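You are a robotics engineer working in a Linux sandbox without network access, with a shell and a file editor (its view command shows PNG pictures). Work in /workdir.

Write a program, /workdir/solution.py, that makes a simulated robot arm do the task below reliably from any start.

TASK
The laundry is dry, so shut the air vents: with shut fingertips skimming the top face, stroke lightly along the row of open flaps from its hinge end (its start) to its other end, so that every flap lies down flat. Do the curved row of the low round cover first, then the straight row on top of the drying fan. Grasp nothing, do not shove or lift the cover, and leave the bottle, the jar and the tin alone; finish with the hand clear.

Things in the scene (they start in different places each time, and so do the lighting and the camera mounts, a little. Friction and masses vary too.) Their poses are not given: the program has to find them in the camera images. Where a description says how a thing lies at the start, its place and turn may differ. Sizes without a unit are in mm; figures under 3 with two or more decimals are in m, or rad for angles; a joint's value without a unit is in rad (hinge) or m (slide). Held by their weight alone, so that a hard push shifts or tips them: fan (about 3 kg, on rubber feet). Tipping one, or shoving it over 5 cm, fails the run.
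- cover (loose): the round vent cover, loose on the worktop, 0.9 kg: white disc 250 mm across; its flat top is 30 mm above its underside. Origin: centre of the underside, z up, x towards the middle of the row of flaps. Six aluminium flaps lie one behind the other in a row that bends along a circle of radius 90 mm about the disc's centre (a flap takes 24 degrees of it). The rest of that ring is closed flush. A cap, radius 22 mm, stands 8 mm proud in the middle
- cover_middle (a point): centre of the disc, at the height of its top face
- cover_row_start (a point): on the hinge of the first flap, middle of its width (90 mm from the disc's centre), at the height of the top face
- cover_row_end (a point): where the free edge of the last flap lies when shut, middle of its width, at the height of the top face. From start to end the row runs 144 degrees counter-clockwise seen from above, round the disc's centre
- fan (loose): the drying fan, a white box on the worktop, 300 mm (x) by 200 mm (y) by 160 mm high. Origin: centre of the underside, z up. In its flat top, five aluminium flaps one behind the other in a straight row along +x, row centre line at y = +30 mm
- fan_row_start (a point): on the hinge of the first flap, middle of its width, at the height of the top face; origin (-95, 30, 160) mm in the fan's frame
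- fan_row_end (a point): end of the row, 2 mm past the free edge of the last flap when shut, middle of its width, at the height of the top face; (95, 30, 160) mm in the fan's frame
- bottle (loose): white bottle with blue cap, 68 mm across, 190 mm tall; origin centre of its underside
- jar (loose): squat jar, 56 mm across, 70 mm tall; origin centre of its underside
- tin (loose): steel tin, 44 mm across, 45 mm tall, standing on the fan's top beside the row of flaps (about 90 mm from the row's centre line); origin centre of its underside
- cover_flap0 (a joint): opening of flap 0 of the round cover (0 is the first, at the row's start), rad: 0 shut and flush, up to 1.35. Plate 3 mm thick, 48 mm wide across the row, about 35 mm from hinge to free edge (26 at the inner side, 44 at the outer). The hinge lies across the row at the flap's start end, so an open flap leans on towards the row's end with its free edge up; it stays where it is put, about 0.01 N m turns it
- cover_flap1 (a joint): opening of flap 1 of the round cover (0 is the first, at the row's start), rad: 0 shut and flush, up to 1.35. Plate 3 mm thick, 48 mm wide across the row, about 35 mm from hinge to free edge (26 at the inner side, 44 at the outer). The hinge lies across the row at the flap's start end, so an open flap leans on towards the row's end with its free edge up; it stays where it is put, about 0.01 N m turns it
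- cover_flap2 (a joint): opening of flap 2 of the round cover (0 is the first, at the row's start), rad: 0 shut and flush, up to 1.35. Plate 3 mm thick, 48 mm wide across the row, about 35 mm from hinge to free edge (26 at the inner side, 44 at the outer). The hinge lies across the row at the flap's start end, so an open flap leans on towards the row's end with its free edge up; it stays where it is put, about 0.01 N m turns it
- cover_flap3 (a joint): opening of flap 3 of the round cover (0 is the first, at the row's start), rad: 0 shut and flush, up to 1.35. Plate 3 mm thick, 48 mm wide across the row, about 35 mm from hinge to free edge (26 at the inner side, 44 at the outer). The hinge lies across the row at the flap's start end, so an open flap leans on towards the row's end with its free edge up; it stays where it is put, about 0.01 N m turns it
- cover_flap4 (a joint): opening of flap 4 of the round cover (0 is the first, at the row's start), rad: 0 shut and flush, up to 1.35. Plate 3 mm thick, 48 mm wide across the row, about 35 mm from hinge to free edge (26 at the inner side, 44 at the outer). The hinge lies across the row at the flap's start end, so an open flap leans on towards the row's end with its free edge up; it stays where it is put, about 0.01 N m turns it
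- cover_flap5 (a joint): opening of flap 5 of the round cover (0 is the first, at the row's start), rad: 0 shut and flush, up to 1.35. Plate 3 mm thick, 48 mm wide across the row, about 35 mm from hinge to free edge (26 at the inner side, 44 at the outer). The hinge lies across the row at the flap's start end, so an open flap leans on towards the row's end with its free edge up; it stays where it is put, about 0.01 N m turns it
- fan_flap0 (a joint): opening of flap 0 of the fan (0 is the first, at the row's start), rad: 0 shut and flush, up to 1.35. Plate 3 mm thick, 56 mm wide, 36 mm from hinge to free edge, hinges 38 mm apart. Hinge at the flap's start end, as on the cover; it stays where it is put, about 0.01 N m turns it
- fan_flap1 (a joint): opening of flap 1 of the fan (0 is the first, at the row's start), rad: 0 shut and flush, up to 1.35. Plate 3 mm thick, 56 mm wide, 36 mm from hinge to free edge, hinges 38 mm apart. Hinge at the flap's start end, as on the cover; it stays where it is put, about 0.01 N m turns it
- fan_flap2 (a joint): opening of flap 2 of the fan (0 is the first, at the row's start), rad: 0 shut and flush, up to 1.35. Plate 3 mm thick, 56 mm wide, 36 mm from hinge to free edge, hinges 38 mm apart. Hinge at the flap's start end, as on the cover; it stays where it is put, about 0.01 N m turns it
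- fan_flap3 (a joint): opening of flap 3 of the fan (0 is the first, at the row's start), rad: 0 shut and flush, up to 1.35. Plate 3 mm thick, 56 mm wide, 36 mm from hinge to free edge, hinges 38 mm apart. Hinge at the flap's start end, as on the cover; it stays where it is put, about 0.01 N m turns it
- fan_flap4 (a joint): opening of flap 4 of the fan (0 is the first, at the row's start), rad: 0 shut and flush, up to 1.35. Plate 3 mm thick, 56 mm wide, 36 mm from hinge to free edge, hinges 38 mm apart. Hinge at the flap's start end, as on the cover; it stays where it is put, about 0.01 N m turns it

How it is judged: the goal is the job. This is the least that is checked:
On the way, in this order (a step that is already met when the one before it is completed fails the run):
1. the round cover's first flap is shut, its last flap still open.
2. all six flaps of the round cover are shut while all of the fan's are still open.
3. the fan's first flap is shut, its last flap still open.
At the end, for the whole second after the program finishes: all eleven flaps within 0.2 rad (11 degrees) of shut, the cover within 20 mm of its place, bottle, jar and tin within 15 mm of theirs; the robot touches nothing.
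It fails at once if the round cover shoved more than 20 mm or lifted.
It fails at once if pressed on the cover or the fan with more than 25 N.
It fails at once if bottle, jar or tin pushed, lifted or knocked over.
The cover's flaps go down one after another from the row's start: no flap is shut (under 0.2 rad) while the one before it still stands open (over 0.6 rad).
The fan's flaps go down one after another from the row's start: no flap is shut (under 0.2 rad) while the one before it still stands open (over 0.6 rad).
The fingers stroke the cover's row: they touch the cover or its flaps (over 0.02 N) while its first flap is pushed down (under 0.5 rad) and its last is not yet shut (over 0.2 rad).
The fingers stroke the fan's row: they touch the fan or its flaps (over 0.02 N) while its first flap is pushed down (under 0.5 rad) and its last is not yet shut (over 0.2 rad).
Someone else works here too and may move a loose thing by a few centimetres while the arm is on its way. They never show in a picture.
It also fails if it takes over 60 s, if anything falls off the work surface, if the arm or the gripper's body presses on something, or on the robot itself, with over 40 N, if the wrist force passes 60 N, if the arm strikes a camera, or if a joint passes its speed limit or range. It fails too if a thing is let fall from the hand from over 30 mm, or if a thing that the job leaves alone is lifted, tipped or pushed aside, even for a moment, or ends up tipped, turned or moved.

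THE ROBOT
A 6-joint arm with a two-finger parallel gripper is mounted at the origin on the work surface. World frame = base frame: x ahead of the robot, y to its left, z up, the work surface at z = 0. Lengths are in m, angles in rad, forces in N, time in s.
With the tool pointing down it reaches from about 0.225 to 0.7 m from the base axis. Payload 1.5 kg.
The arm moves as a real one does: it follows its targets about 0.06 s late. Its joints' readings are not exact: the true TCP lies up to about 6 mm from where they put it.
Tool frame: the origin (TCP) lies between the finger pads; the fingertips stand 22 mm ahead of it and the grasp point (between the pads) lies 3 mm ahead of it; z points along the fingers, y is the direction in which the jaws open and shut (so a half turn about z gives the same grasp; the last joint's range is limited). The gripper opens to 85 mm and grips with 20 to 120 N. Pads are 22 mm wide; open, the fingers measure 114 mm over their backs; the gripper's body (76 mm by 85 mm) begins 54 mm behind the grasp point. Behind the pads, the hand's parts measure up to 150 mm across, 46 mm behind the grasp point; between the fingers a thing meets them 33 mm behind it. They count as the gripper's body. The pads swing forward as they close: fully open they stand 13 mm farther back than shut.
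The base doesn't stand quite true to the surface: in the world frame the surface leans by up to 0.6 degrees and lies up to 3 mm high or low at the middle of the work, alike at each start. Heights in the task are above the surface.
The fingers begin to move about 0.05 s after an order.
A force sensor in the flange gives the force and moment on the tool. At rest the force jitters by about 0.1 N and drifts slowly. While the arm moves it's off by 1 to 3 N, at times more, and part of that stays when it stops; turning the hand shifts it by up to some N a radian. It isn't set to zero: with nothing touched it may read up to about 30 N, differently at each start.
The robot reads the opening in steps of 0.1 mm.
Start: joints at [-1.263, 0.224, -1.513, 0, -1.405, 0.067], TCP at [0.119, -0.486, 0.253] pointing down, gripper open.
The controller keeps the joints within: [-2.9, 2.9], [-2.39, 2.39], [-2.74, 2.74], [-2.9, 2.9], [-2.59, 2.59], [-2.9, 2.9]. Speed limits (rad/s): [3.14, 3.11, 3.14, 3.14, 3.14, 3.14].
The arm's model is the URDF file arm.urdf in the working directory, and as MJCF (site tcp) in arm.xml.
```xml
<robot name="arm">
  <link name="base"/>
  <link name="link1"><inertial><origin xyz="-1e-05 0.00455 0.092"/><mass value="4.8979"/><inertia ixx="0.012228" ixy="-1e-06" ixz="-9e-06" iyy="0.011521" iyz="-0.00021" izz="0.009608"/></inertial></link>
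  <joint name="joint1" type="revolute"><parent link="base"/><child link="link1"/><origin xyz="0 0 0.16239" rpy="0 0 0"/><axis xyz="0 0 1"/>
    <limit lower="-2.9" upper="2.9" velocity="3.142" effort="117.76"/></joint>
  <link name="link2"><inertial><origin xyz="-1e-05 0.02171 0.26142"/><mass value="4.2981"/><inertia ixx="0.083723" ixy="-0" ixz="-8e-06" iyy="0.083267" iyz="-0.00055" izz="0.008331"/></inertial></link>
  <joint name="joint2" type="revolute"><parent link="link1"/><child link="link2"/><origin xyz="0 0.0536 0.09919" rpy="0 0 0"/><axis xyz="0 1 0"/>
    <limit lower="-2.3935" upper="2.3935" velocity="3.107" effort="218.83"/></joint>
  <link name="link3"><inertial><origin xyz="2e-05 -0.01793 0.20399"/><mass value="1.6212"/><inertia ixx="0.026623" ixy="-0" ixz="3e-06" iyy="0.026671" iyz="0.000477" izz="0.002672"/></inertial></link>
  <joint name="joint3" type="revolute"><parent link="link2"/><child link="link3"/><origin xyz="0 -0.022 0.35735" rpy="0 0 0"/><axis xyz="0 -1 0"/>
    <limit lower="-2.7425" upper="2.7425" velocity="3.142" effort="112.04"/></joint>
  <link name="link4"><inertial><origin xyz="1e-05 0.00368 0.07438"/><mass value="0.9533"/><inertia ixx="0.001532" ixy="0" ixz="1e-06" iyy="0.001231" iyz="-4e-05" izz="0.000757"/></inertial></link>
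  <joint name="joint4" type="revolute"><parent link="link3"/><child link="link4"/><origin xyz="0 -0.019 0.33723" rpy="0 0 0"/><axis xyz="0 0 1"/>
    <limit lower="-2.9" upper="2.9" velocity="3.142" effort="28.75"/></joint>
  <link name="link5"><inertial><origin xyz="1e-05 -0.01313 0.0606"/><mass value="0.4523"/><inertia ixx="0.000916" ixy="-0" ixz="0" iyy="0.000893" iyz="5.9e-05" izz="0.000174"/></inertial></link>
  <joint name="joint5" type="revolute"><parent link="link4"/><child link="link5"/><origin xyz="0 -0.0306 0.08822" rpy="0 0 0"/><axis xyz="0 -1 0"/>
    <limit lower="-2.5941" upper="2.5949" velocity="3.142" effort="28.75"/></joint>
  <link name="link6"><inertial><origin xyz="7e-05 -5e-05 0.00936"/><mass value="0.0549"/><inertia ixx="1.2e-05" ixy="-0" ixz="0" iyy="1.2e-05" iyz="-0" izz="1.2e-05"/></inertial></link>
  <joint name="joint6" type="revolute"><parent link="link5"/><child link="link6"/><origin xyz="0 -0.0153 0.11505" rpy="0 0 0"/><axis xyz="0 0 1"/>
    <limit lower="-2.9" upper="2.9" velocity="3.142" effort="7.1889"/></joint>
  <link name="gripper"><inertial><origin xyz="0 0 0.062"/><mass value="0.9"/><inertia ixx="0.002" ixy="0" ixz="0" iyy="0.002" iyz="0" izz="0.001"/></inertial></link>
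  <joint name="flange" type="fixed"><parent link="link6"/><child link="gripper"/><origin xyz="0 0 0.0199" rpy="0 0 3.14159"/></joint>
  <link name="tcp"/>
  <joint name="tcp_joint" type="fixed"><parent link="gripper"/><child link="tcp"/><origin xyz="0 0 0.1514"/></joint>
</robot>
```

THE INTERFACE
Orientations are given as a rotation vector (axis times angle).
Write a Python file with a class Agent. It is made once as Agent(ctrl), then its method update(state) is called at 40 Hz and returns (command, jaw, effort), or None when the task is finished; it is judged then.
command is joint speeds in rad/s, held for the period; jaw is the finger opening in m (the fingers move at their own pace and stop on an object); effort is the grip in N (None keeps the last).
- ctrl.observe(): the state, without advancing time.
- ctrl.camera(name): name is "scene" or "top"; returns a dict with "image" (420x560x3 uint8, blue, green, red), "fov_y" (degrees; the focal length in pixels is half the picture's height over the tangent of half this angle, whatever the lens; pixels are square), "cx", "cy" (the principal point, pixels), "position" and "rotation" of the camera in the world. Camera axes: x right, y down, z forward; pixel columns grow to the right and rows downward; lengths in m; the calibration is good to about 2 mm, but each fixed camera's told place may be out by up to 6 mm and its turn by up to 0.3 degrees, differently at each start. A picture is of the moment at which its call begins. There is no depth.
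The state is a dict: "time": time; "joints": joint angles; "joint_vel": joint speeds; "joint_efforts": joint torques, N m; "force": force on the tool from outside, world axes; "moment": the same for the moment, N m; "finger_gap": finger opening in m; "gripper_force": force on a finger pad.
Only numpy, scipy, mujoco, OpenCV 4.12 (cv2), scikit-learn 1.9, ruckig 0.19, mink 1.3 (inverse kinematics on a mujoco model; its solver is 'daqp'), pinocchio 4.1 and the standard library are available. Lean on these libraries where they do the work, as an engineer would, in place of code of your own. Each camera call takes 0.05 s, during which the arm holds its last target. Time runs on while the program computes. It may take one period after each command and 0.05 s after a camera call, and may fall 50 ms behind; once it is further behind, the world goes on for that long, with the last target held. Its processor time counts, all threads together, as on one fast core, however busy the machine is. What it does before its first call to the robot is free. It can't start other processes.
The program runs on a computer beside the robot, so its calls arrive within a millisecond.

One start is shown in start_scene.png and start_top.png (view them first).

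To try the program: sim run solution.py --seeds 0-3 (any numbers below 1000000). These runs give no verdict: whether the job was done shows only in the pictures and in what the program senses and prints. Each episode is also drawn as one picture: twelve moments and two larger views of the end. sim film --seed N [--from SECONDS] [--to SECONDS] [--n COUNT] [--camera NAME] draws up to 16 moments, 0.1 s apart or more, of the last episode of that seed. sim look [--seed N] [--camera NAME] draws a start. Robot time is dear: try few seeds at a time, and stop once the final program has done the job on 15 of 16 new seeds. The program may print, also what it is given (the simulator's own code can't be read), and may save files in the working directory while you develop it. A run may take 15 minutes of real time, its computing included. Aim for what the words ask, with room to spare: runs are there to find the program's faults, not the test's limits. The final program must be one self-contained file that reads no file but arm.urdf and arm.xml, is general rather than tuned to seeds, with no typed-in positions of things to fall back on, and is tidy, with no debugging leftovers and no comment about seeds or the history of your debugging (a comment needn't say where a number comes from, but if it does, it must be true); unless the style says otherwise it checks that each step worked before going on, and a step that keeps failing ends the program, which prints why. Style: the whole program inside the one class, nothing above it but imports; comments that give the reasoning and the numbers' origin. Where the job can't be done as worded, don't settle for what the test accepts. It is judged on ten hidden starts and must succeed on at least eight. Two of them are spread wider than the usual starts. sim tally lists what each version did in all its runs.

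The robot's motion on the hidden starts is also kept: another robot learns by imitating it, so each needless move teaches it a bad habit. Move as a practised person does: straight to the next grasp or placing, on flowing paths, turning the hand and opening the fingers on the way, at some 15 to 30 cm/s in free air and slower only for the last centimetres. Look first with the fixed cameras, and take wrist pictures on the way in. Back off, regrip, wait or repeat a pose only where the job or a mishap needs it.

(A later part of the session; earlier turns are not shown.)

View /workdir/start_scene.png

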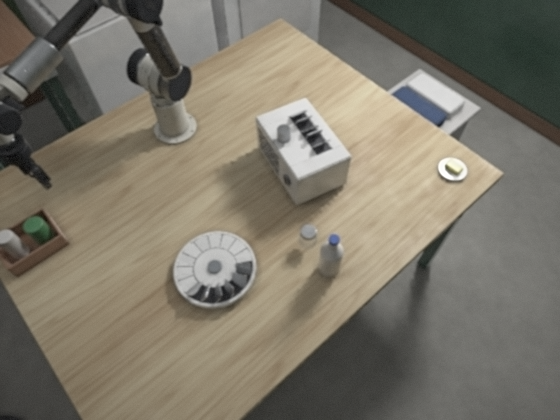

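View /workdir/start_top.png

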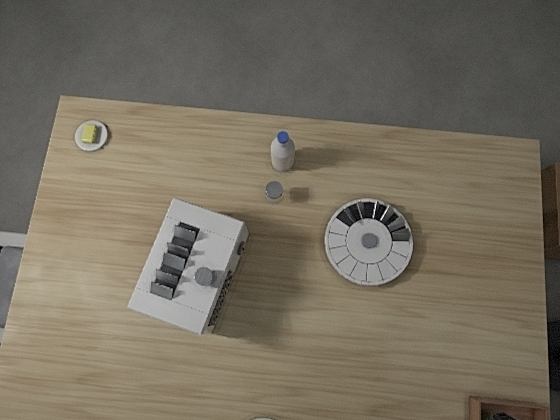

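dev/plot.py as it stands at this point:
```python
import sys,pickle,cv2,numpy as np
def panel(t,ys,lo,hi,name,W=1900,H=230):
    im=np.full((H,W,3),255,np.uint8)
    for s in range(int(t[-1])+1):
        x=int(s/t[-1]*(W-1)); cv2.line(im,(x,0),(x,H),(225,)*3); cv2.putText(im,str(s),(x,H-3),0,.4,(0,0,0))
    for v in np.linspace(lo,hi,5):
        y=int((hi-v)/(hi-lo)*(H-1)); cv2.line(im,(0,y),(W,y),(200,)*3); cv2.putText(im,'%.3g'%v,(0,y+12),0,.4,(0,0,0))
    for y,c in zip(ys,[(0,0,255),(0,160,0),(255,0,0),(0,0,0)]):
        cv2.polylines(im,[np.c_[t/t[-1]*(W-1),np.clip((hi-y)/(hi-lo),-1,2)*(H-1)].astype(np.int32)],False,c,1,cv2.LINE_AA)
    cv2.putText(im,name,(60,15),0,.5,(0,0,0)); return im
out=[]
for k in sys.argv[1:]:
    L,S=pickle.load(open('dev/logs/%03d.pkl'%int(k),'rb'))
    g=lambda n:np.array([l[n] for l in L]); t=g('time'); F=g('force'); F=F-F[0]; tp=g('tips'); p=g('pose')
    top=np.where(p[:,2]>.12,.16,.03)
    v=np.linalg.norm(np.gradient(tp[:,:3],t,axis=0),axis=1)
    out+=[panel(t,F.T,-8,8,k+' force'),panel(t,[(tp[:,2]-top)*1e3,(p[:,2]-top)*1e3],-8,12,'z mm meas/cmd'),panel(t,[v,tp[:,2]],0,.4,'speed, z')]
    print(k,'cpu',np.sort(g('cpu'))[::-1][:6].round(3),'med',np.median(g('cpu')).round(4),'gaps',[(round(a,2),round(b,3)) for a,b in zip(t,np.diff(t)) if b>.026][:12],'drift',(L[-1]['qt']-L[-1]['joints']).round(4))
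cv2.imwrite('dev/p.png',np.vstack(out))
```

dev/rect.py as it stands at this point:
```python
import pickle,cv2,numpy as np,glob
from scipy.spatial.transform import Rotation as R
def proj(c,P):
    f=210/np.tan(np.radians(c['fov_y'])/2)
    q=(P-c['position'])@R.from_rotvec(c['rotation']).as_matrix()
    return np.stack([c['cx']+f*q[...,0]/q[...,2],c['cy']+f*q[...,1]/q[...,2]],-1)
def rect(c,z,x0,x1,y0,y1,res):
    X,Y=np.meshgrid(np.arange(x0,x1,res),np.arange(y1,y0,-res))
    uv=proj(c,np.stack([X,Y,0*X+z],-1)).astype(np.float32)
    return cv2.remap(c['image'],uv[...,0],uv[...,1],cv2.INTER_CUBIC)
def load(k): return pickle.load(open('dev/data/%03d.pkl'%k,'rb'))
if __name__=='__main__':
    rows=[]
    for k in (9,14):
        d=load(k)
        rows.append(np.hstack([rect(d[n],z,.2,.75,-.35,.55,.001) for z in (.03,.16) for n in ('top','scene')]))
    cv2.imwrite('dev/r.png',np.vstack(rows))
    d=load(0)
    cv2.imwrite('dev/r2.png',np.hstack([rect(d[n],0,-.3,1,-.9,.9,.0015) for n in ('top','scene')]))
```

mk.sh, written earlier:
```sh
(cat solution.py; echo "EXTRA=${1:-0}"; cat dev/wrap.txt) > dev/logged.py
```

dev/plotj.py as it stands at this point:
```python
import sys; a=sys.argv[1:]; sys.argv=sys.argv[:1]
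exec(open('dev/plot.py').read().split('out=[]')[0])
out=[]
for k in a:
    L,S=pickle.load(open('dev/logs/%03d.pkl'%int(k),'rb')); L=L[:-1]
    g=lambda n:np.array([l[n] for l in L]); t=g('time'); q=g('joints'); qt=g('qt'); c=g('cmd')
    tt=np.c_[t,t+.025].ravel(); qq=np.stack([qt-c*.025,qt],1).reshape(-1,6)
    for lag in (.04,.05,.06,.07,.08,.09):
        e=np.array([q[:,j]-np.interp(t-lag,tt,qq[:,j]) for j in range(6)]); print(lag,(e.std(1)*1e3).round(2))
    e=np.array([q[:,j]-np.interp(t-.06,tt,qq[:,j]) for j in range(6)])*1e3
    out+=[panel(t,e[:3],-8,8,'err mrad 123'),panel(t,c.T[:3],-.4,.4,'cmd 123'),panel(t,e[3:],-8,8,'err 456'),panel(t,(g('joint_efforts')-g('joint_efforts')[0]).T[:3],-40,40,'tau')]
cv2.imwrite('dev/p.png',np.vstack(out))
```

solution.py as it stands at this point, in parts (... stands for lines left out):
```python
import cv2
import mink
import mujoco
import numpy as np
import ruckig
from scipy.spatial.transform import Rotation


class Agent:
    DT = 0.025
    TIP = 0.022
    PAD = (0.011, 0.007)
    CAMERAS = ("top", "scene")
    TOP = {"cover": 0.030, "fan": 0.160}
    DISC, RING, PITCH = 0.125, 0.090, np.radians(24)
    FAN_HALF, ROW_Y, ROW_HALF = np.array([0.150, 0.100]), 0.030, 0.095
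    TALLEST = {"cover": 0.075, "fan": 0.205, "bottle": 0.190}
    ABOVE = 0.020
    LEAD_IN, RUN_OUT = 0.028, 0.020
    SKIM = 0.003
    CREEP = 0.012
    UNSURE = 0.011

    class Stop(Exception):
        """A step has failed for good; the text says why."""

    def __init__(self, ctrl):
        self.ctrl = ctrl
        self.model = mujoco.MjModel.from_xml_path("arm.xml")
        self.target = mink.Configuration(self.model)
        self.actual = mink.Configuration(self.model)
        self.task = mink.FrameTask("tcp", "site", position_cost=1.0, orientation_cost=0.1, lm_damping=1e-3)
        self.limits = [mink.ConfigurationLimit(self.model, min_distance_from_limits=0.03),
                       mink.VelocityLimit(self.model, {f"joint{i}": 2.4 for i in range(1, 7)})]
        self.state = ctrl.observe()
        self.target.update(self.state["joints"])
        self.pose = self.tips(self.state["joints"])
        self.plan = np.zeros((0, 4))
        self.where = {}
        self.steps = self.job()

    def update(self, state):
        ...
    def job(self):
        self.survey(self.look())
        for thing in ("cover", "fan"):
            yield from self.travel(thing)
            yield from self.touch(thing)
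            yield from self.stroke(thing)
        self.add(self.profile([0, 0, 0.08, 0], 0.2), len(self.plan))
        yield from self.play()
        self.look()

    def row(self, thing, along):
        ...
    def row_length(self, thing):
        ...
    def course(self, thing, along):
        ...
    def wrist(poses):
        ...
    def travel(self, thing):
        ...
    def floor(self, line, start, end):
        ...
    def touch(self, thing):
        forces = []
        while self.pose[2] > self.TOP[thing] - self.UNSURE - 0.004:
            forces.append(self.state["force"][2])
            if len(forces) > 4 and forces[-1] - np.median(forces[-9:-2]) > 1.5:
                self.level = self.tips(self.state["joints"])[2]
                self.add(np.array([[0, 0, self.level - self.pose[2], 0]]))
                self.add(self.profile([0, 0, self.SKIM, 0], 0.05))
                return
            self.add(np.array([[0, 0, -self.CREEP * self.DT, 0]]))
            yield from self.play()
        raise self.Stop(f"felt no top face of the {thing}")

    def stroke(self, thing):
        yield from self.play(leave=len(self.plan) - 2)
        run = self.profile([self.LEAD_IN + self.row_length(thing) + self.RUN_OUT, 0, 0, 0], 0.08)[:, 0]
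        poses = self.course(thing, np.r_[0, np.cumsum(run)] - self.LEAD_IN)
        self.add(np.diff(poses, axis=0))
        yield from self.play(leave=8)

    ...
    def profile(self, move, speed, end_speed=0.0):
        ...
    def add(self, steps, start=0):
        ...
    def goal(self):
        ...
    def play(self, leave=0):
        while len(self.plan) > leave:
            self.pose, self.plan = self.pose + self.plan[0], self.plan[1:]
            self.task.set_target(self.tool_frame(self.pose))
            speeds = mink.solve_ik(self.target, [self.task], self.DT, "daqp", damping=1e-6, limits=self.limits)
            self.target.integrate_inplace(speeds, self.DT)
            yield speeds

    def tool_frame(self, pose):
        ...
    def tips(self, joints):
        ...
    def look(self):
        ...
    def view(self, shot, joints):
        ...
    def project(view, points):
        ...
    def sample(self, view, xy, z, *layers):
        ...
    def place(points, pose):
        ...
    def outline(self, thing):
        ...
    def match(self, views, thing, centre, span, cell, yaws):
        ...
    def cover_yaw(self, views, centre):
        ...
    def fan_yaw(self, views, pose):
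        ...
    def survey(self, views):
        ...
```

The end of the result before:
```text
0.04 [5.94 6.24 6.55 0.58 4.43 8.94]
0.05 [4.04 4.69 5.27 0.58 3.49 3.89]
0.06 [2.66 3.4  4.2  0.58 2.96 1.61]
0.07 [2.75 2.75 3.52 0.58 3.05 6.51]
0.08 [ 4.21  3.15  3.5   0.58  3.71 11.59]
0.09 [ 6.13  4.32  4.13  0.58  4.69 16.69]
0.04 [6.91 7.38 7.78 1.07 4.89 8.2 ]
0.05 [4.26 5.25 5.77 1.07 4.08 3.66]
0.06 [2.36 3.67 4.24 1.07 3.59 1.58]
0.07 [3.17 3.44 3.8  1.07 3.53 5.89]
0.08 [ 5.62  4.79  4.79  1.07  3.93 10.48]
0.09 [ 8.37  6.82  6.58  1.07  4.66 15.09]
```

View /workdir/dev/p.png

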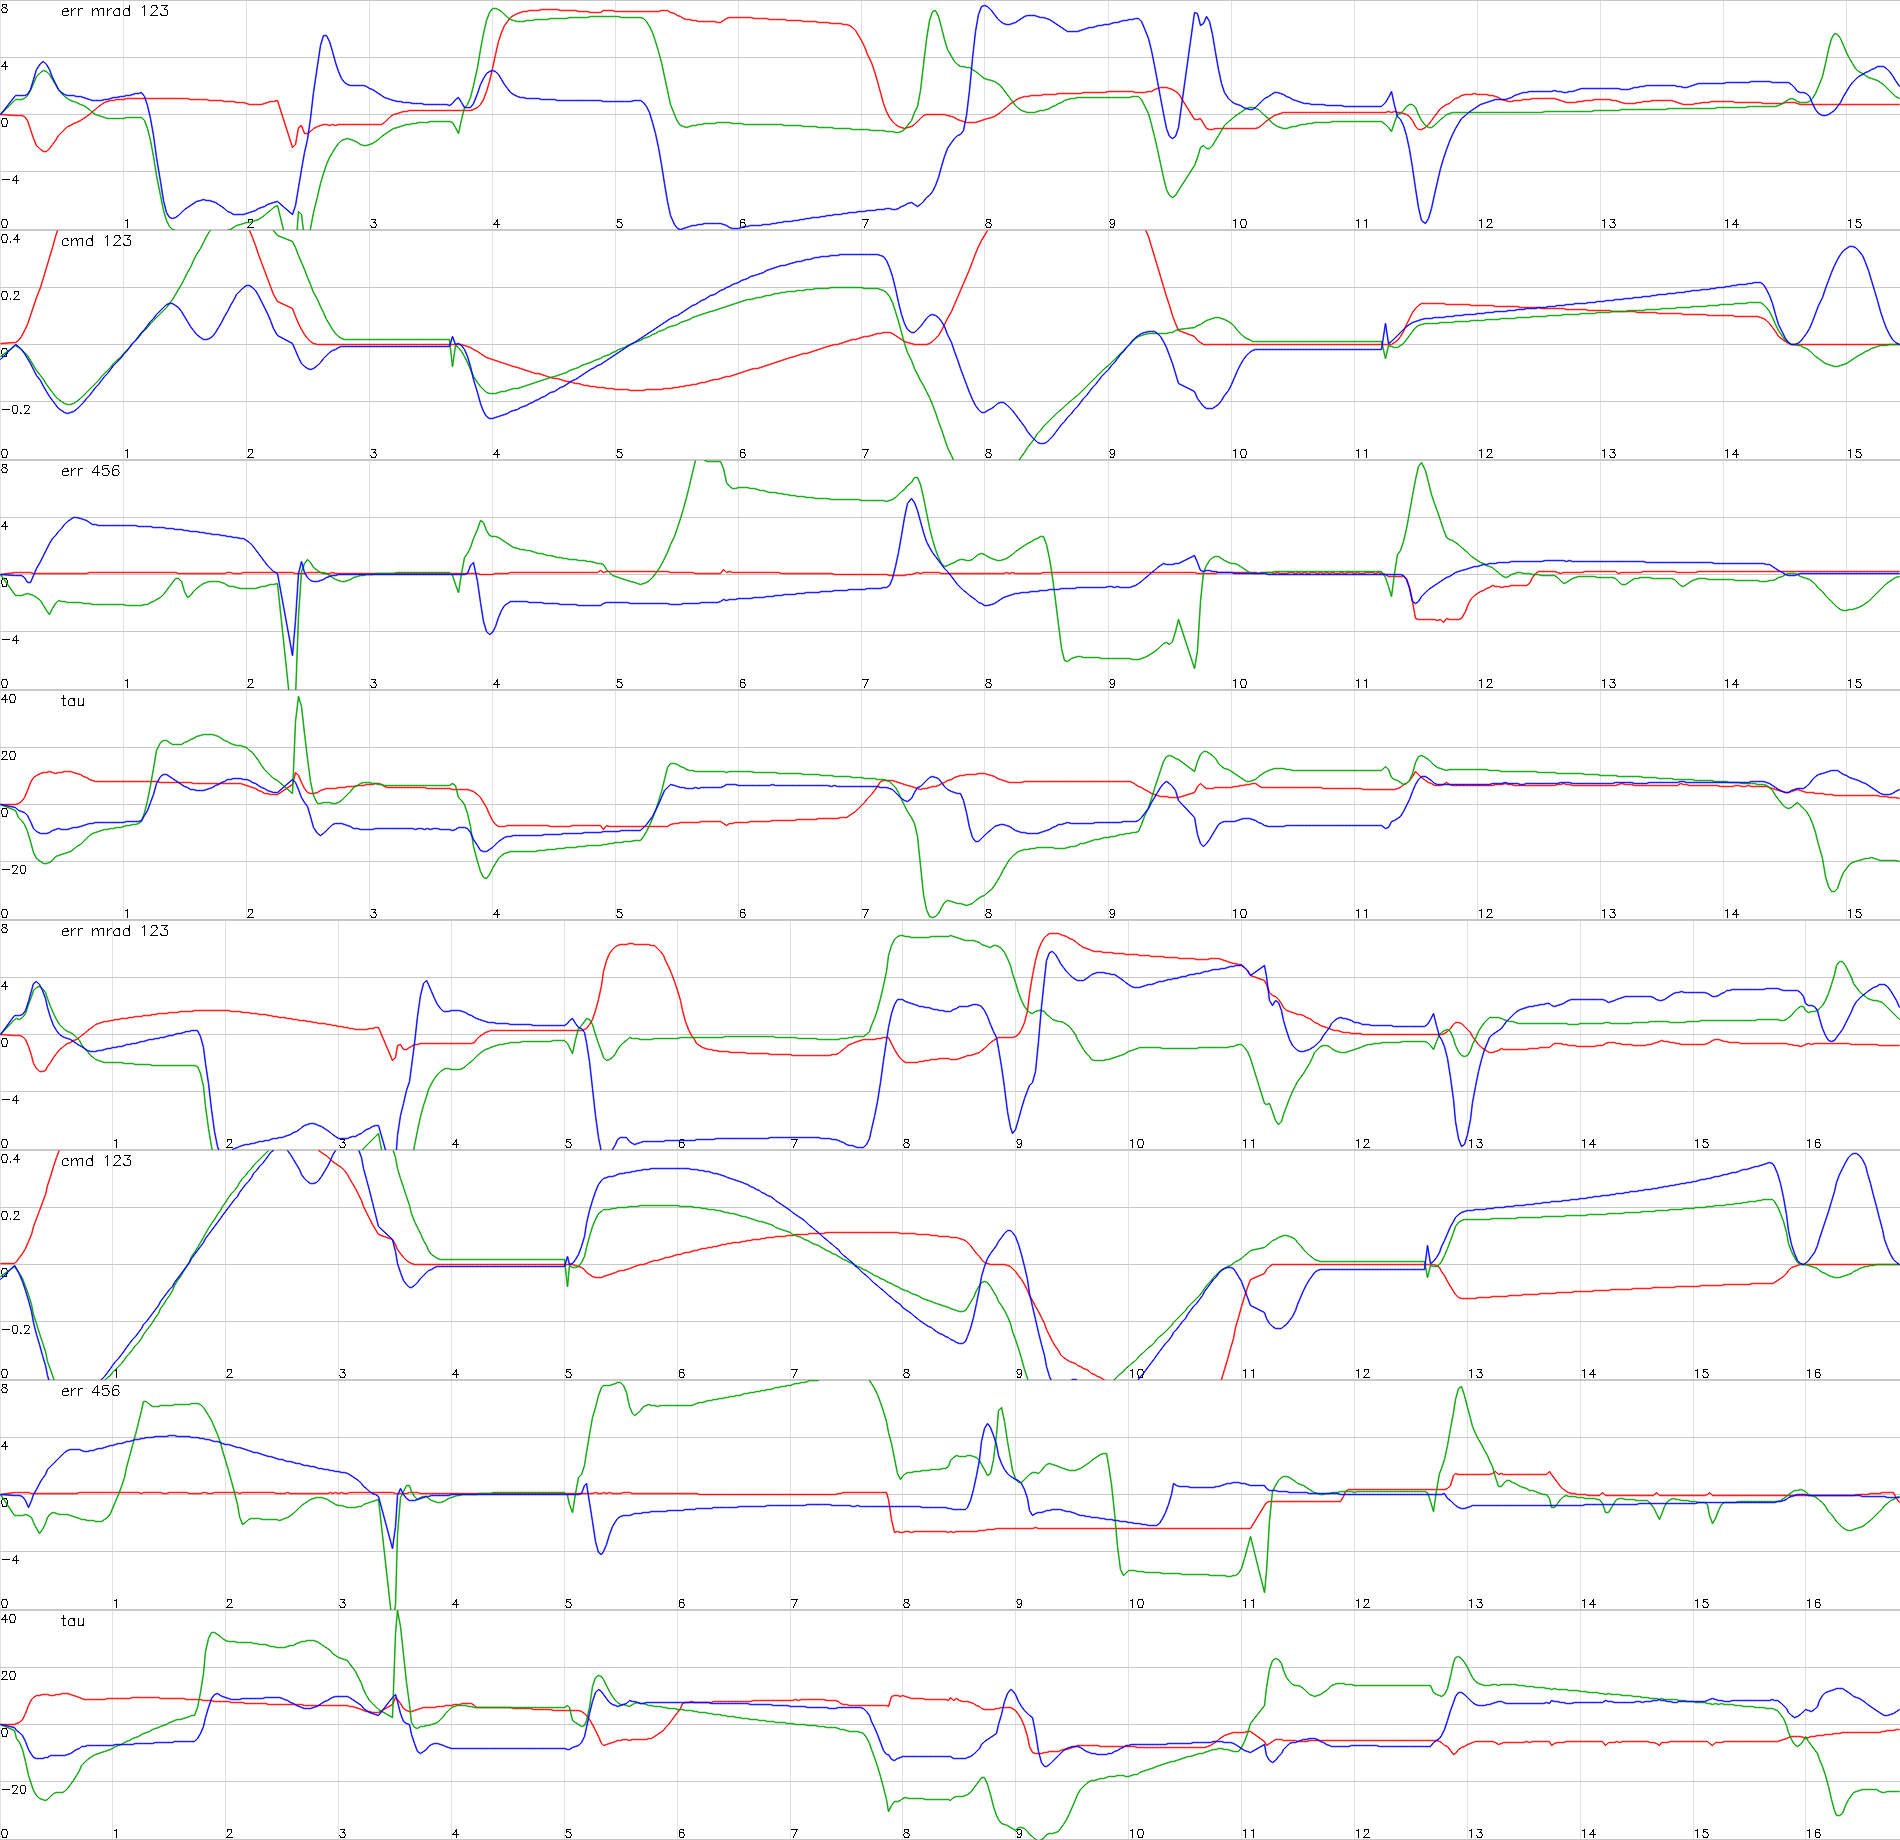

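```bash
cd /workdir; python3 - <<'E'
s=open('solution.py').read()
s=s.replace("""            speeds = mink.solve_ik(self.target, [self.task], self.DT, "daqp", damping=1e-6, limits=self.limits)
            self.target.integrate_inplace(speeds, self.DT)
            yield speeds
""","""            before = self.target.q
            speeds = mink.solve_ik(self.target, [self.task], self.DT, "daqp", damping=1e-6, limits=self.limits)
            self.target.integrate_inplace(speeds, self.DT)
            self.state = self.ctrl.observe()
            now = self.state["time"]
            self.sent = self.sent[-10:] + [np.r_[now, before], np.r_[now + self.DT, self.target.q]]
            sent = np.array(self.sent)
            due = [np.interp(now - self.LAG, sent[:, 0], column) for column in sent[:, 1:].T]
            trim = np.clip(self.trim + 7.0 * self.DT * (due - self.state["joints"]), -0.01, 0.01)
            slack = np.clip(self.slack + 6.0 * self.DT * speeds, -self.SLACK, self.SLACK)
            speeds = speeds + (trim - self.trim + slack - self.slack) / self.DT
            self.trim, self.slack = trim, slack
            yield speeds
""")
s=s.replace("    TIP = 0.022\n","    TIP = 0.022\n    LAG = 0.065\n    SLACK = np.array([3.2, 3.6, 4.2, 1.5, 2.8, 0.5]) * 1e-3\n")
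s=s.replace("        self.where = {}\n","        self.where = {}\n        self.sent, self.trim, self.slack = [], np.zeros(6), np.zeros(6)\n")
s=s.replace("SKIM = 0.003","SKIM = 0.0035").replace("CREEP = 0.012","CREEP = 0.010").replace("UNSURE = 0.011","UNSURE = 0.009")
s=s.replace("""        self.look()
        yield from self.play()

    def floor""","""        views = self.look()
        yaws = [0.0] if thing == "cover" else self.where[thing][2] + np.radians(np.arange(-15, 16, 1.5))
        pose, edge, seen = self.match(views, thing, self.where[thing], (0.07, 0.07), 0.004, yaws)
        if thing == "cover":
            pose[2] = self.cover_yaw(views, pose[:2])
        change = pose - self.where[thing]
        change[2] = (change[2] + np.pi) % (2 * np.pi) - np.pi
        print("relook", thing, (change * [1e3, 1e3, 57]).round(), round(edge, 2), round(seen, 2))
        if np.hypot(*change[:2]) > 0.012:
            self.where[thing] = self.where[thing] + change
            self.add(self.profile((self.course(thing, -self.LEAD_IN)[0] - self.goal()) * [1, 1, 0, 1], 0.2))
        yield from self.play()

    def floor""")
s=s.replace("""                self.level = self.tips(self.state["joints"])[2]
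""","""                self.level = self.tips(self.state["joints"])[2]
                print("touch", thing, self.pose[:2].round(3), round((self.level - self.TOP[thing]) * 1e3, 2))
""")
s=s.replace("""        yield from self.play(leave=len(self.plan) - 2)
""","""        yield from self.play(leave=2)
""")
open('solution.py','w').write(s)
E
sh dev/mk.sh; sim run dev/logged.py --seeds 2-3;python3 dev/plot.py 2 3
```

View /workdir/dev/p.png

```text
seed 2: ran (18.1 s)
  peaks (forces smoothed over 0.04 s; joint_speed as a share of its limit): {'wrist_N': 8.08, 'joint_speed': 0.32}
  printed:
    cover [ 0.538 -0.245  3.834] [ 8. -6.  0.] [0.87 0.72] [-0.34  3.  ]
    fan [0.545 0.318 3.595] [ 2. -4.  0.] [0.76 0.5 ] 1.82
    bottle [0.82  0.045] -0.4001922
    relook cover [0. 0. 0.] 0.8 1.3
    touch cover [ 0.48  -0.176] 1.77
    relook fan [ 0.  0. -1.] 0.72 1.15
    touch fan [0.669 0.345] -1.04
    done: both rows are shut
    log 2
seed 3: ran (17.97 s)
  peaks (forces smoothed over 0.04 s; joint_speed as a share of its limit): {'wrist_N': 9.37, 'joint_speed': 0.41}
  printed:
    cover [0.422 0.237 5.629] [-4.  2.  0.] [0.88 0.64] [-1.49  2.97]
    fan [ 0.549 -0.178  4.084] [-6.  0.  0.] [0.71 0.59] 1.67
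    bottle [0.81 0.02] -0.38589662
    relook cover [0. 0. 2.] 0.84 1.4
    touch cover [0.367 0.165] -1.4
    relook fan [0. 0. 0.] 0.77 1.27
    touch fan [ 0.646 -0.096] 2.36
    done: both rows are shut
    log 3
seed 2 drawn, picture: /workdir/pics/film_20_2.png
seed 3 drawn, picture: /workdir/pics/film_20_3.png
2 run
2 cpu [0.106 0.038 0.028 0.022 0.003 0.003] med 0.0014 gaps [(np.float64(0.0), np.float64(0.125)), (np.float64(2.15), np.float64(0.125)), (np.float64(10.42), np.float64(0.125))] drift [ 0.     -0.001   0.0014  0.0006 -0.0011 -0.    ]
3 cpu [0.122 0.034 0.032 0.022 0.004 0.003] med 0.0015 gaps [(np.float64(0.0), np.float64(0.125)), (np.float64(2.95), np.float64(0.125)), (np.float64(10.72), np.float64(0.125))] drift [ 0.0004 -0.001   0.0016  0.0021 -0.0011  0.    ]
```

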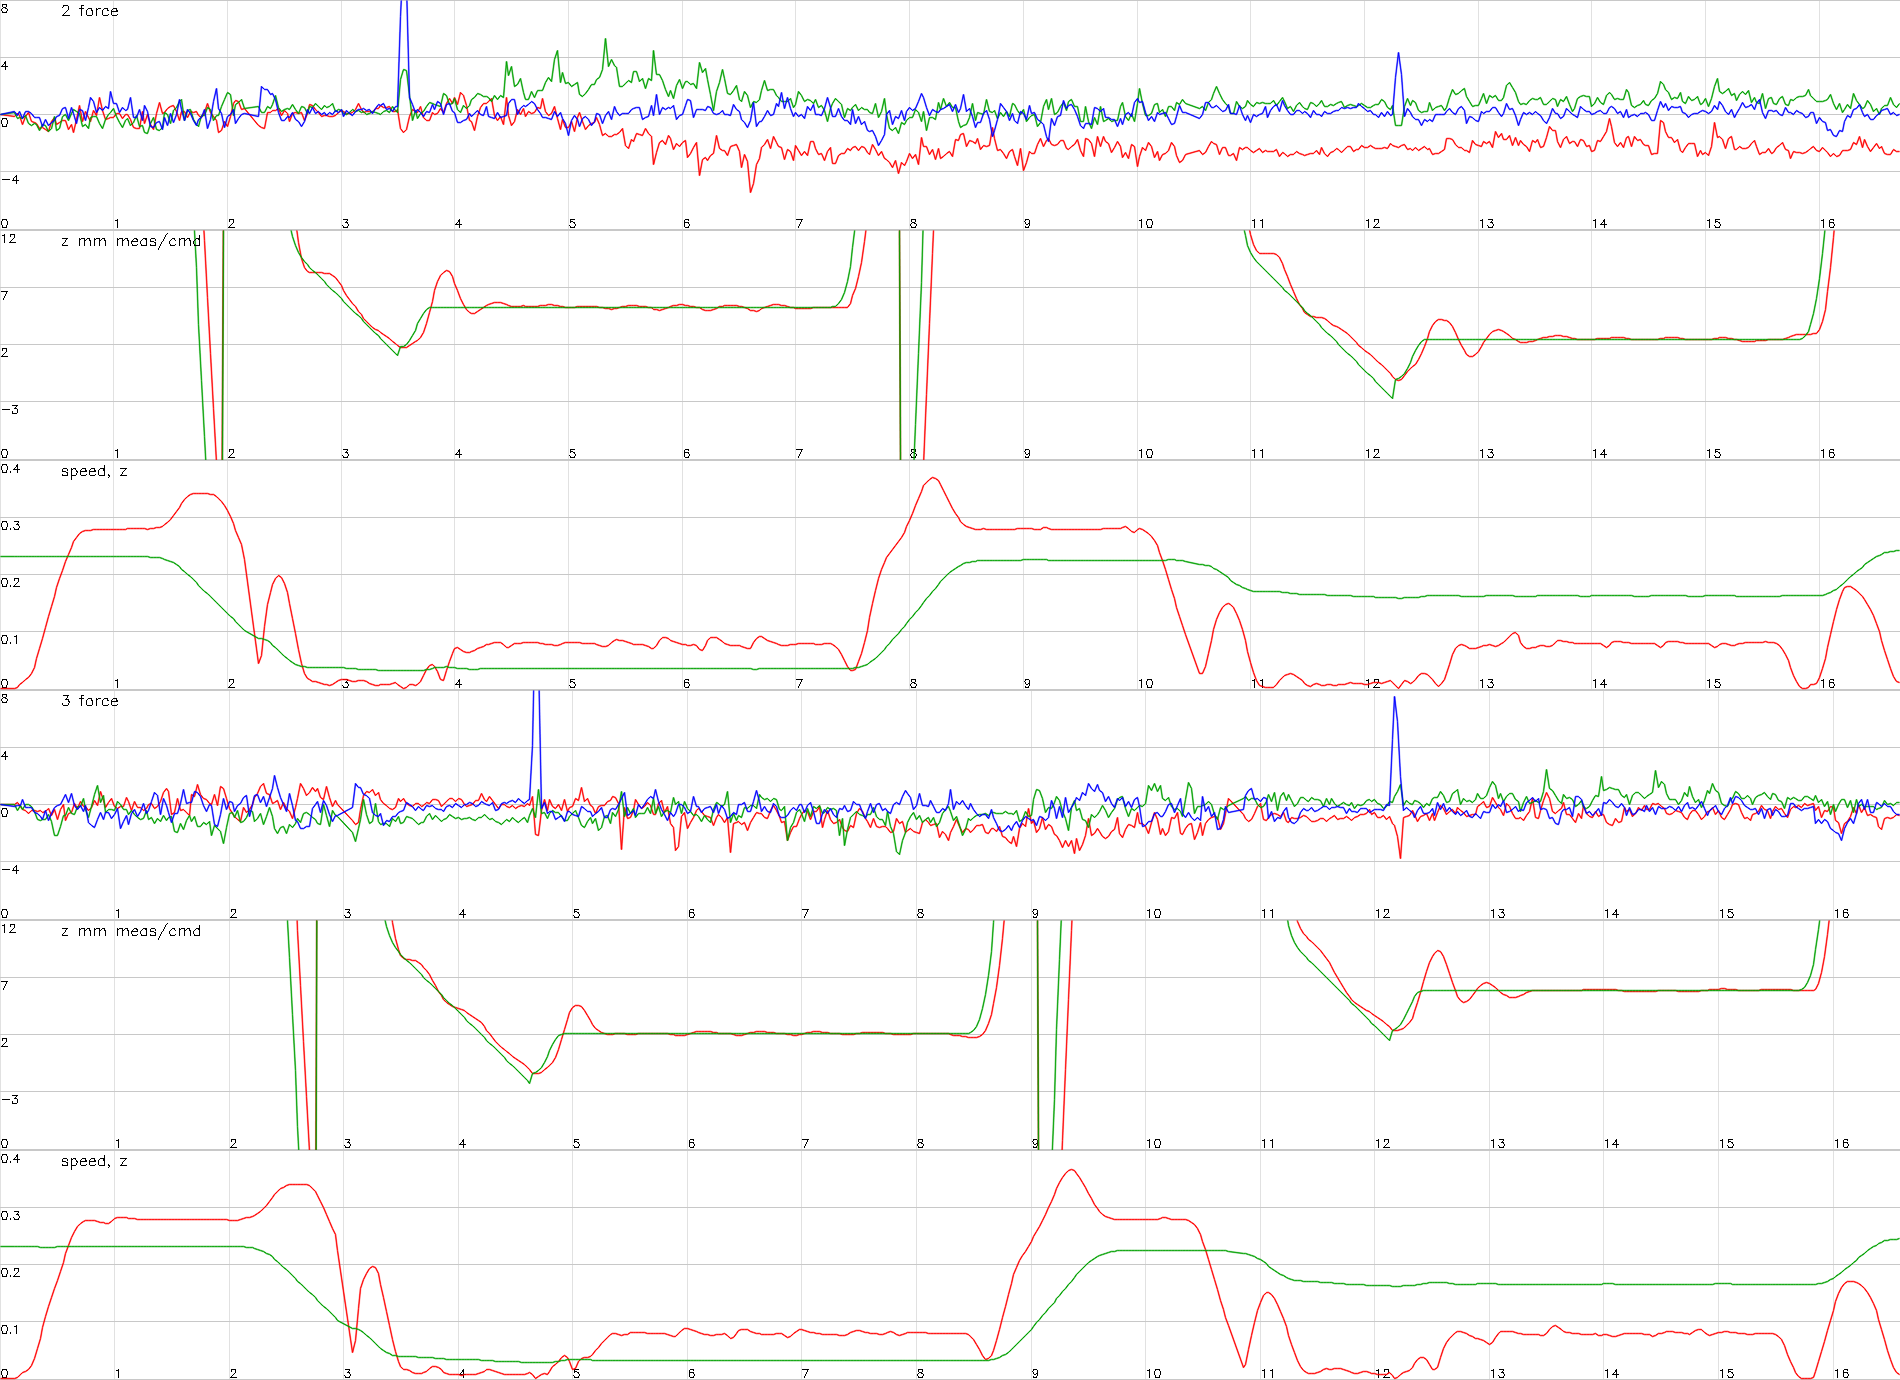

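View /workdir/pics/film_20_2.png

```bash
cd /workdir; cat > dev/ends.py <<'E'
import sys,pickle; sys.path[:0]=['dev','.']
from rect import *
def crop(c,pose,z,res=.0011):
    X,Y=np.meshgrid(np.arange(-.17,.17,res),np.arange(.14,-.14,-res)); cs,sn=np.cos(pose[2]),np.sin(pose[2])
    uv=proj(c,np.stack([pose[0]+cs*X-sn*Y,pose[1]+sn*X+cs*Y,0*X+z],-1)).astype(np.float32)
    return cv2.remap(c['image'],uv[...,0],uv[...,1],cv2.INTER_CUBIC)
rows=[]
for k in sys.argv[1:]:
    L,S=pickle.load(open('dev/logs/%03d.pkl'%int(k),'rb')); w=L[-1]['where']
    top=[s[2] for s in S if s[0]=='top']; sc=[s[2] for s in S if s[0]=='scene']
    r=np.hstack([crop(c,w['cover'],.03) for c in (top[0],top[-1],sc[-1])]+[crop(c,w['fan'],.16) for c in (top[0],top[-1],sc[-1])])
    cv2.putText(r,k,(5,20),0,.7,(0,0,255),2); rows.append(r)
cv2.imwrite('dev/e.png',np.vstack(rows))
E
python3 dev/ends.py 0 1 2 3
```

View /workdir/dev/e.png

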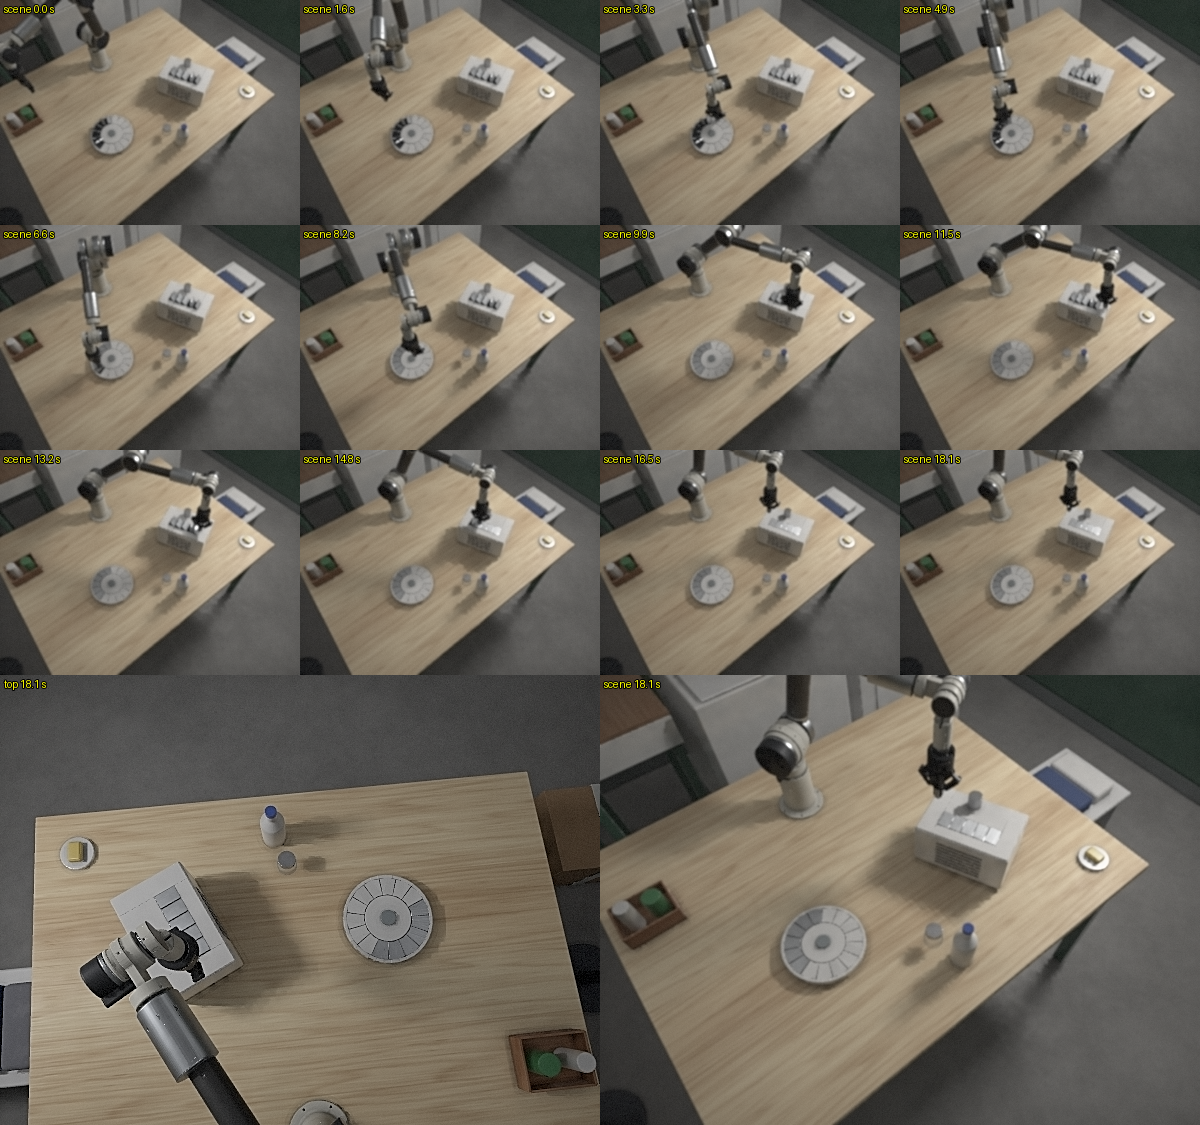

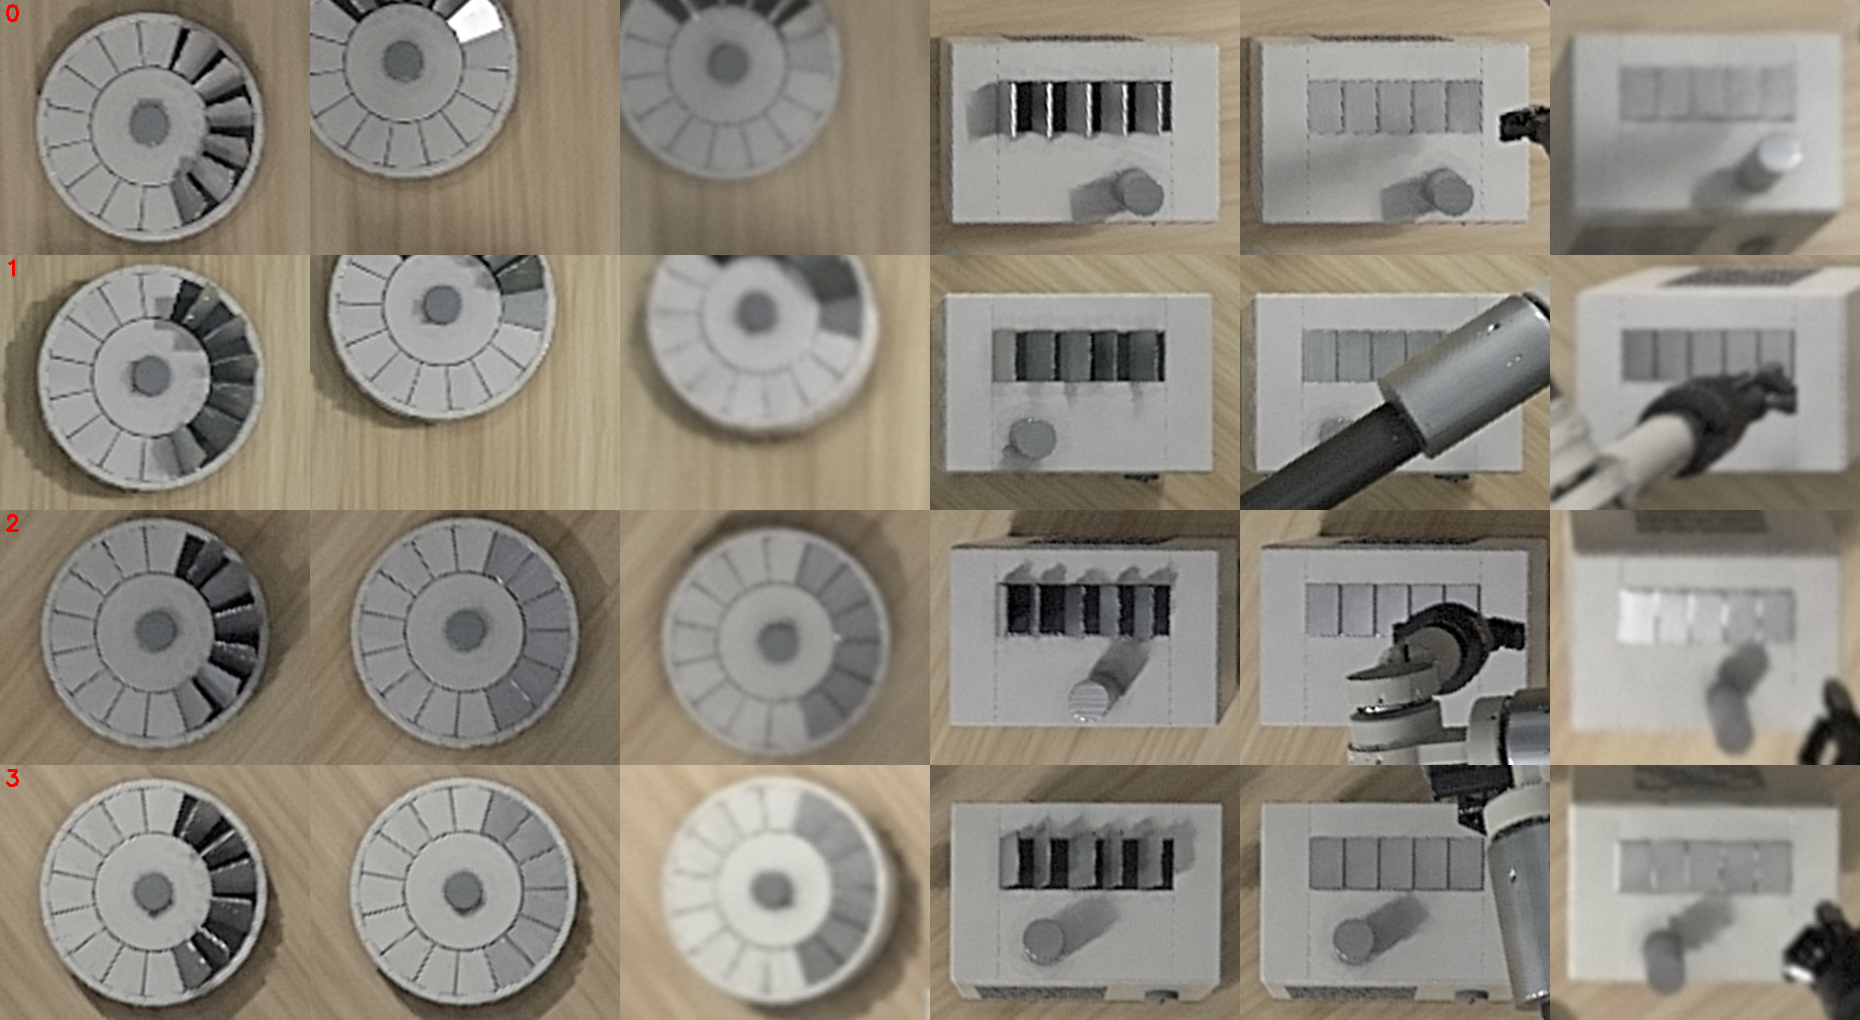

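```bash
cd /workdir; cat > dev/an.py <<'E'
import sys,pickle,io,contextlib; sys.path[:0]=['dev','.']
from rect import *
from solution import Agent
from scipy.ndimage import uniform_filter1d as uf
class C:
    def __init__(s,d): s.d=d
    def observe(s): return s.d['state']
    def camera(s,n): return s.d[n]
def stat(a,v,th):
    y=[0.] if th=='cover' else [a.where[th][2]]
    p=a.match([v],th,a.where[th],(.016,.016),.002,y)[0]; keep=a.where[th].copy(); a.where[th]=np.r_[p[:2],keep[2]]
    n=6 if th=='cover' else 5
    r=a.row(th,np.linspace(0,a.row_length(th),n*38)+.002); a.where[th]=keep
    left=np.c_[-np.sin(r[:,3]),np.cos(r[:,3])]
    li,fr=a.sample(v,r[:,:2]+np.linspace(-.013,.013,9)[:,None,None]*left,a.TOP[th],'light','free')
    wh,f2=a.sample(v,r[:,:2]+np.linspace(.036,.05,5)[:,None,None]*left,a.TOP[th],'light','free')
    pr=uf(li.mean(0),6); w=np.percentile(wh[f2>.5],60) if (f2>.5).any() else 1
    ok=fr.min(0).reshape(n,-1).min(1)>.5
    lo=pr.reshape(n,-1).min(1); 
    return np.where(ok,lo/w,np.nan).round(2),np.where(ok,lo/np.percentile(pr.reshape(n,-1),75,axis=1),np.nan).round(2)
for k in range(16):
    a=Agent(C(load(k))); v=a.look()
    with contextlib.redirect_stdout(io.StringIO()): a.survey(v)
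    for th in('cover','fan'): print('open',k,th,*stat(a,v[0],th),'|',stat(a,v[1],th)[0])
for k in range(4):
    L,S=pickle.load(open('dev/logs/%03d.pkl'%k,'rb')); a.where=L[-1]['where']
    v=[a.view(s[2],s[1]['joints']) for s in S]
    for th in('cover','fan')[k<2:]: print('shut',k,th,*stat(a,v[-2],th),'|',stat(a,v[-1],th)[0])
    if k>1: print([a.match([x],'cover',a.where['cover'],(.016,.016),.001,[0])[0][:2].round(4) for x in (v[0],v[-2])])
T=np.array([(0.48,-0.176,1.77),(0.367,0.165,-1.4),(0.669,0.345,-1.04),(0.646,-0.096,2.36)])
A=np.c_[np.ones(4),T[:,:2]]; c=np.linalg.lstsq(A,T[:,2])[0]; print(c,A@c-T[:,2])
E
python3 dev/an.py
```

```text
open 0 cover [0.17 0.15 0.12 0.1  0.11 0.15] [0.25 0.18 0.17 0.13 0.14 0.17] | [0.6  0.48 0.33 0.32 0.32 0.31]
open 0 fan [0.08 0.08 0.03 0.03 0.18] [0.14 0.24 0.04 0.06 0.34] | [0.41 0.45 0.47 0.53 0.51]
open 1 cover [0.22 0.31 0.28 0.32 0.31 0.22] [0.31 0.61 0.54 0.81 0.66 0.4 ] | [0.28 0.38 0.38 0.44 0.46 0.58]
open 1 fan [0.22 0.21 0.18 0.22 0.23] [0.31 0.4  0.31 0.61 0.51] | [0.28 0.28 0.28 0.3  0.3 ]
open 2 cover [0.1  0.06 0.1  0.08 0.15 0.17] [0.11 0.07 0.18 0.16 0.23 0.37] | [0.2  0.19 0.18 0.19 0.14 0.22]
open 2 fan [0.05 0.08 0.15 0.14 0.16] [0.11 0.22 0.31 0.22 0.26] | [0.27 0.23 0.5  0.58 0.51]
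open 3 cover [0.18 0.17 0.09 0.47 0.23 0.18] [0.22 0.36 0.12 0.33 0.27 0.22] | [0.35 0.34 0.33 0.34 0.29 0.3 ]
open 3 fan [0.11 0.1  0.16 0.14 0.18] [0.14 0.39 0.29 0.19 0.27] | [0.32 0.31 0.3  0.3  0.31]
open 4 cover [0.14 0.22 0.13 0.11 0.06 0.19] [0.24 0.6  0.31 0.21 0.17 0.41] | [0.2  0.19 0.23 0.29 0.3  0.4 ]
open 4 fan [0.15 0.17 0.1  0.18 0.15] [0.15 0.27 0.12 0.3  0.19] | [0.21 0.22 0.38 0.22 0.36]
open 5 cover [0.08 0.08 0.16 0.09 0.05 0.16] [0.1  0.19 0.54 0.21 0.12 0.35] | [0.14 0.19 0.11 0.18 0.15 0.2 ]
open 5 fan [0.11 0.17 0.18 0.09 0.12] [0.13 0.39 0.44 0.12 0.21] | [1.01 0.35 0.36 0.76 0.66]
open 6 cover [0.35 0.34 0.29 0.28 0.29 0.23] [0.46 0.63 0.4  0.4  0.43 0.26] | [0.46 0.47 0.36 0.3  0.27 0.25]
open 6 fan [0.2  0.19 0.26 0.27 0.26] [0.21 0.49 0.36 0.42 0.41] | [0.34 0.38 0.38 0.35 0.35]
open 7 cover [0.19 0.23 0.32 0.27 0.15 0.15] [0.3  0.45 0.62 0.5  0.22 0.29] | [0.47 0.55 0.57 0.64 0.58 0.47]
open 7 fan [0.07 0.14 0.1  0.09 0.14] [0.09 0.65 0.48 0.24 0.15] | [0.32 0.32 0.35 0.41 0.47]
open 8 cover [0.11 0.08 0.12 0.13 0.24 0.21] [0.13 0.25 0.58 0.46 0.73 0.46] | [0.2  0.14 0.09 0.07 0.08 0.15]
open 8 fan [0.17 0.15 0.21 0.17 0.21] [0.7  0.28 0.73 0.39 0.43] | [0.32 0.33 0.33 0.42 0.52]
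open 9 cover [0.13 0.24 0.1  0.11 0.06 0.12] [0.15 0.25 0.11 0.16 0.08 0.18] | [0.29 0.3  0.32 0.35 0.59 0.63]
open 9 fan [0.12 0.12 0.11 0.1  0.1 ] [0.12 0.17 0.23 0.14 0.18] | [0.28 0.27 0.29 0.29 0.29]
open 10 cover [0.22 0.24 0.2  0.25 0.2  0.22] [0.3  0.51 0.29 0.65 0.44 0.31] | [0.35 0.35 0.32 0.38 0.4  0.45]
open 10 fan [0.23 0.21 0.24 0.24 0.35] [0.37 0.46 0.44 0.5  0.55] | [0.46 0.58 0.56 0.6  0.6 ]
open 11 cover [0.16 0.23 0.11 0.13 0.22 0.27] [0.2  0.53 0.26 0.24 0.32 0.54] | [0.23 0.31 0.28 0.33 0.36 0.39]
open 11 fan [0.14 0.13 0.15 0.09 0.17] [0.14 0.28 0.24 0.1  0.28] | [0.55 0.51 0.53 1.03 0.67]
open 12 cover [0.21 0.17 0.27 0.25 0.23 0.19] [0.67 0.33 0.81 0.63 0.48 0.34] | [0.26 0.41 0.41 0.44 0.51 0.58]
open 12 fan [0.13 0.1  0.11 0.14 0.15] [0.15 0.28 0.31 0.23 0.24] | [0.19 0.17 0.2  0.29 0.21]
open 13 cover [0.36 0.42 0.43 0.34 0.3  0.28] [0.51 0.81 0.85 0.63 0.58 0.59] | [0.48 0.48 0.48 0.54 0.39 0.21]
open 13 fan [0.32 0.35 0.32 0.32 0.32] [0.36 0.65 0.61 0.52 0.34] | [0.58 0.68 0.56 0.61 0.7 ]
open 14 cover [0.14 0.15 0.11 0.09 0.15 0.2 ] [0.2  0.6  0.26 0.2  0.38 0.33] | [0.38 0.34 0.35 0.33 0.34 0.33]
open 14 fan [0.07 0.09 0.1  0.03 0.14] [0.12 0.23 0.22 0.07 0.2 ] | [0.34 0.41 0.42 0.39 0.43]
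open 15 cover [0.31 0.32 0.26 0.29 0.27 0.26] [0.39 0.79 0.58 0.62 0.54 0.44] | [0.35 0.41 0.41 0.19 0.18 0.17]
open 15 fan [0.32 0.33 0.29 0.32 0.29] [0.39 0.74 0.52 0.7  0.5 ] | [0.1  0.1  0.09 0.1  0.12]
shut 0 fan [0.7  0.68 0.68 0.68  nan] [0.83 0.83 0.84 0.82  nan] | [0.75 0.75 0.75 0.8  0.86]
shut 1 fan [nan nan nan nan nan] [nan nan nan nan nan] | [0.56  nan  nan  nan  nan]
shut 2 cover [0.63 0.68 0.66 0.69 0.7  0.66] [0.84 0.89 0.82 0.81 0.84 0.82] | [0.6  0.56 0.57 0.61 0.66 0.7 ]
shut 2 fan [nan nan nan nan nan] [nan nan nan nan nan] | [1.11 1.06 1.   0.86 0.76]
[array([ 0.541, -0.249]), array([ 0.542, -0.25 ])]
shut 3 cover [0.68 0.67 0.66 0.68 0.67 0.67] [0.83 0.79 0.82 0.81 0.82 0.84] | [0.52 0.52 0.53 0.63 0.65 0.69]
shut 3 fan [0.58 0.62 0.6  0.62  nan] [0.71 0.76 0.73 0.76  nan] | [0.85 0.83 0.78 0.78 0.79]
[array([0.42 , 0.239]), array([0.421, 0.24 ])]
[-2.43037023  6.12666246 -7.70740882] [ 0.0969317  -0.05360757  0.04931091 -0.09263504]
```

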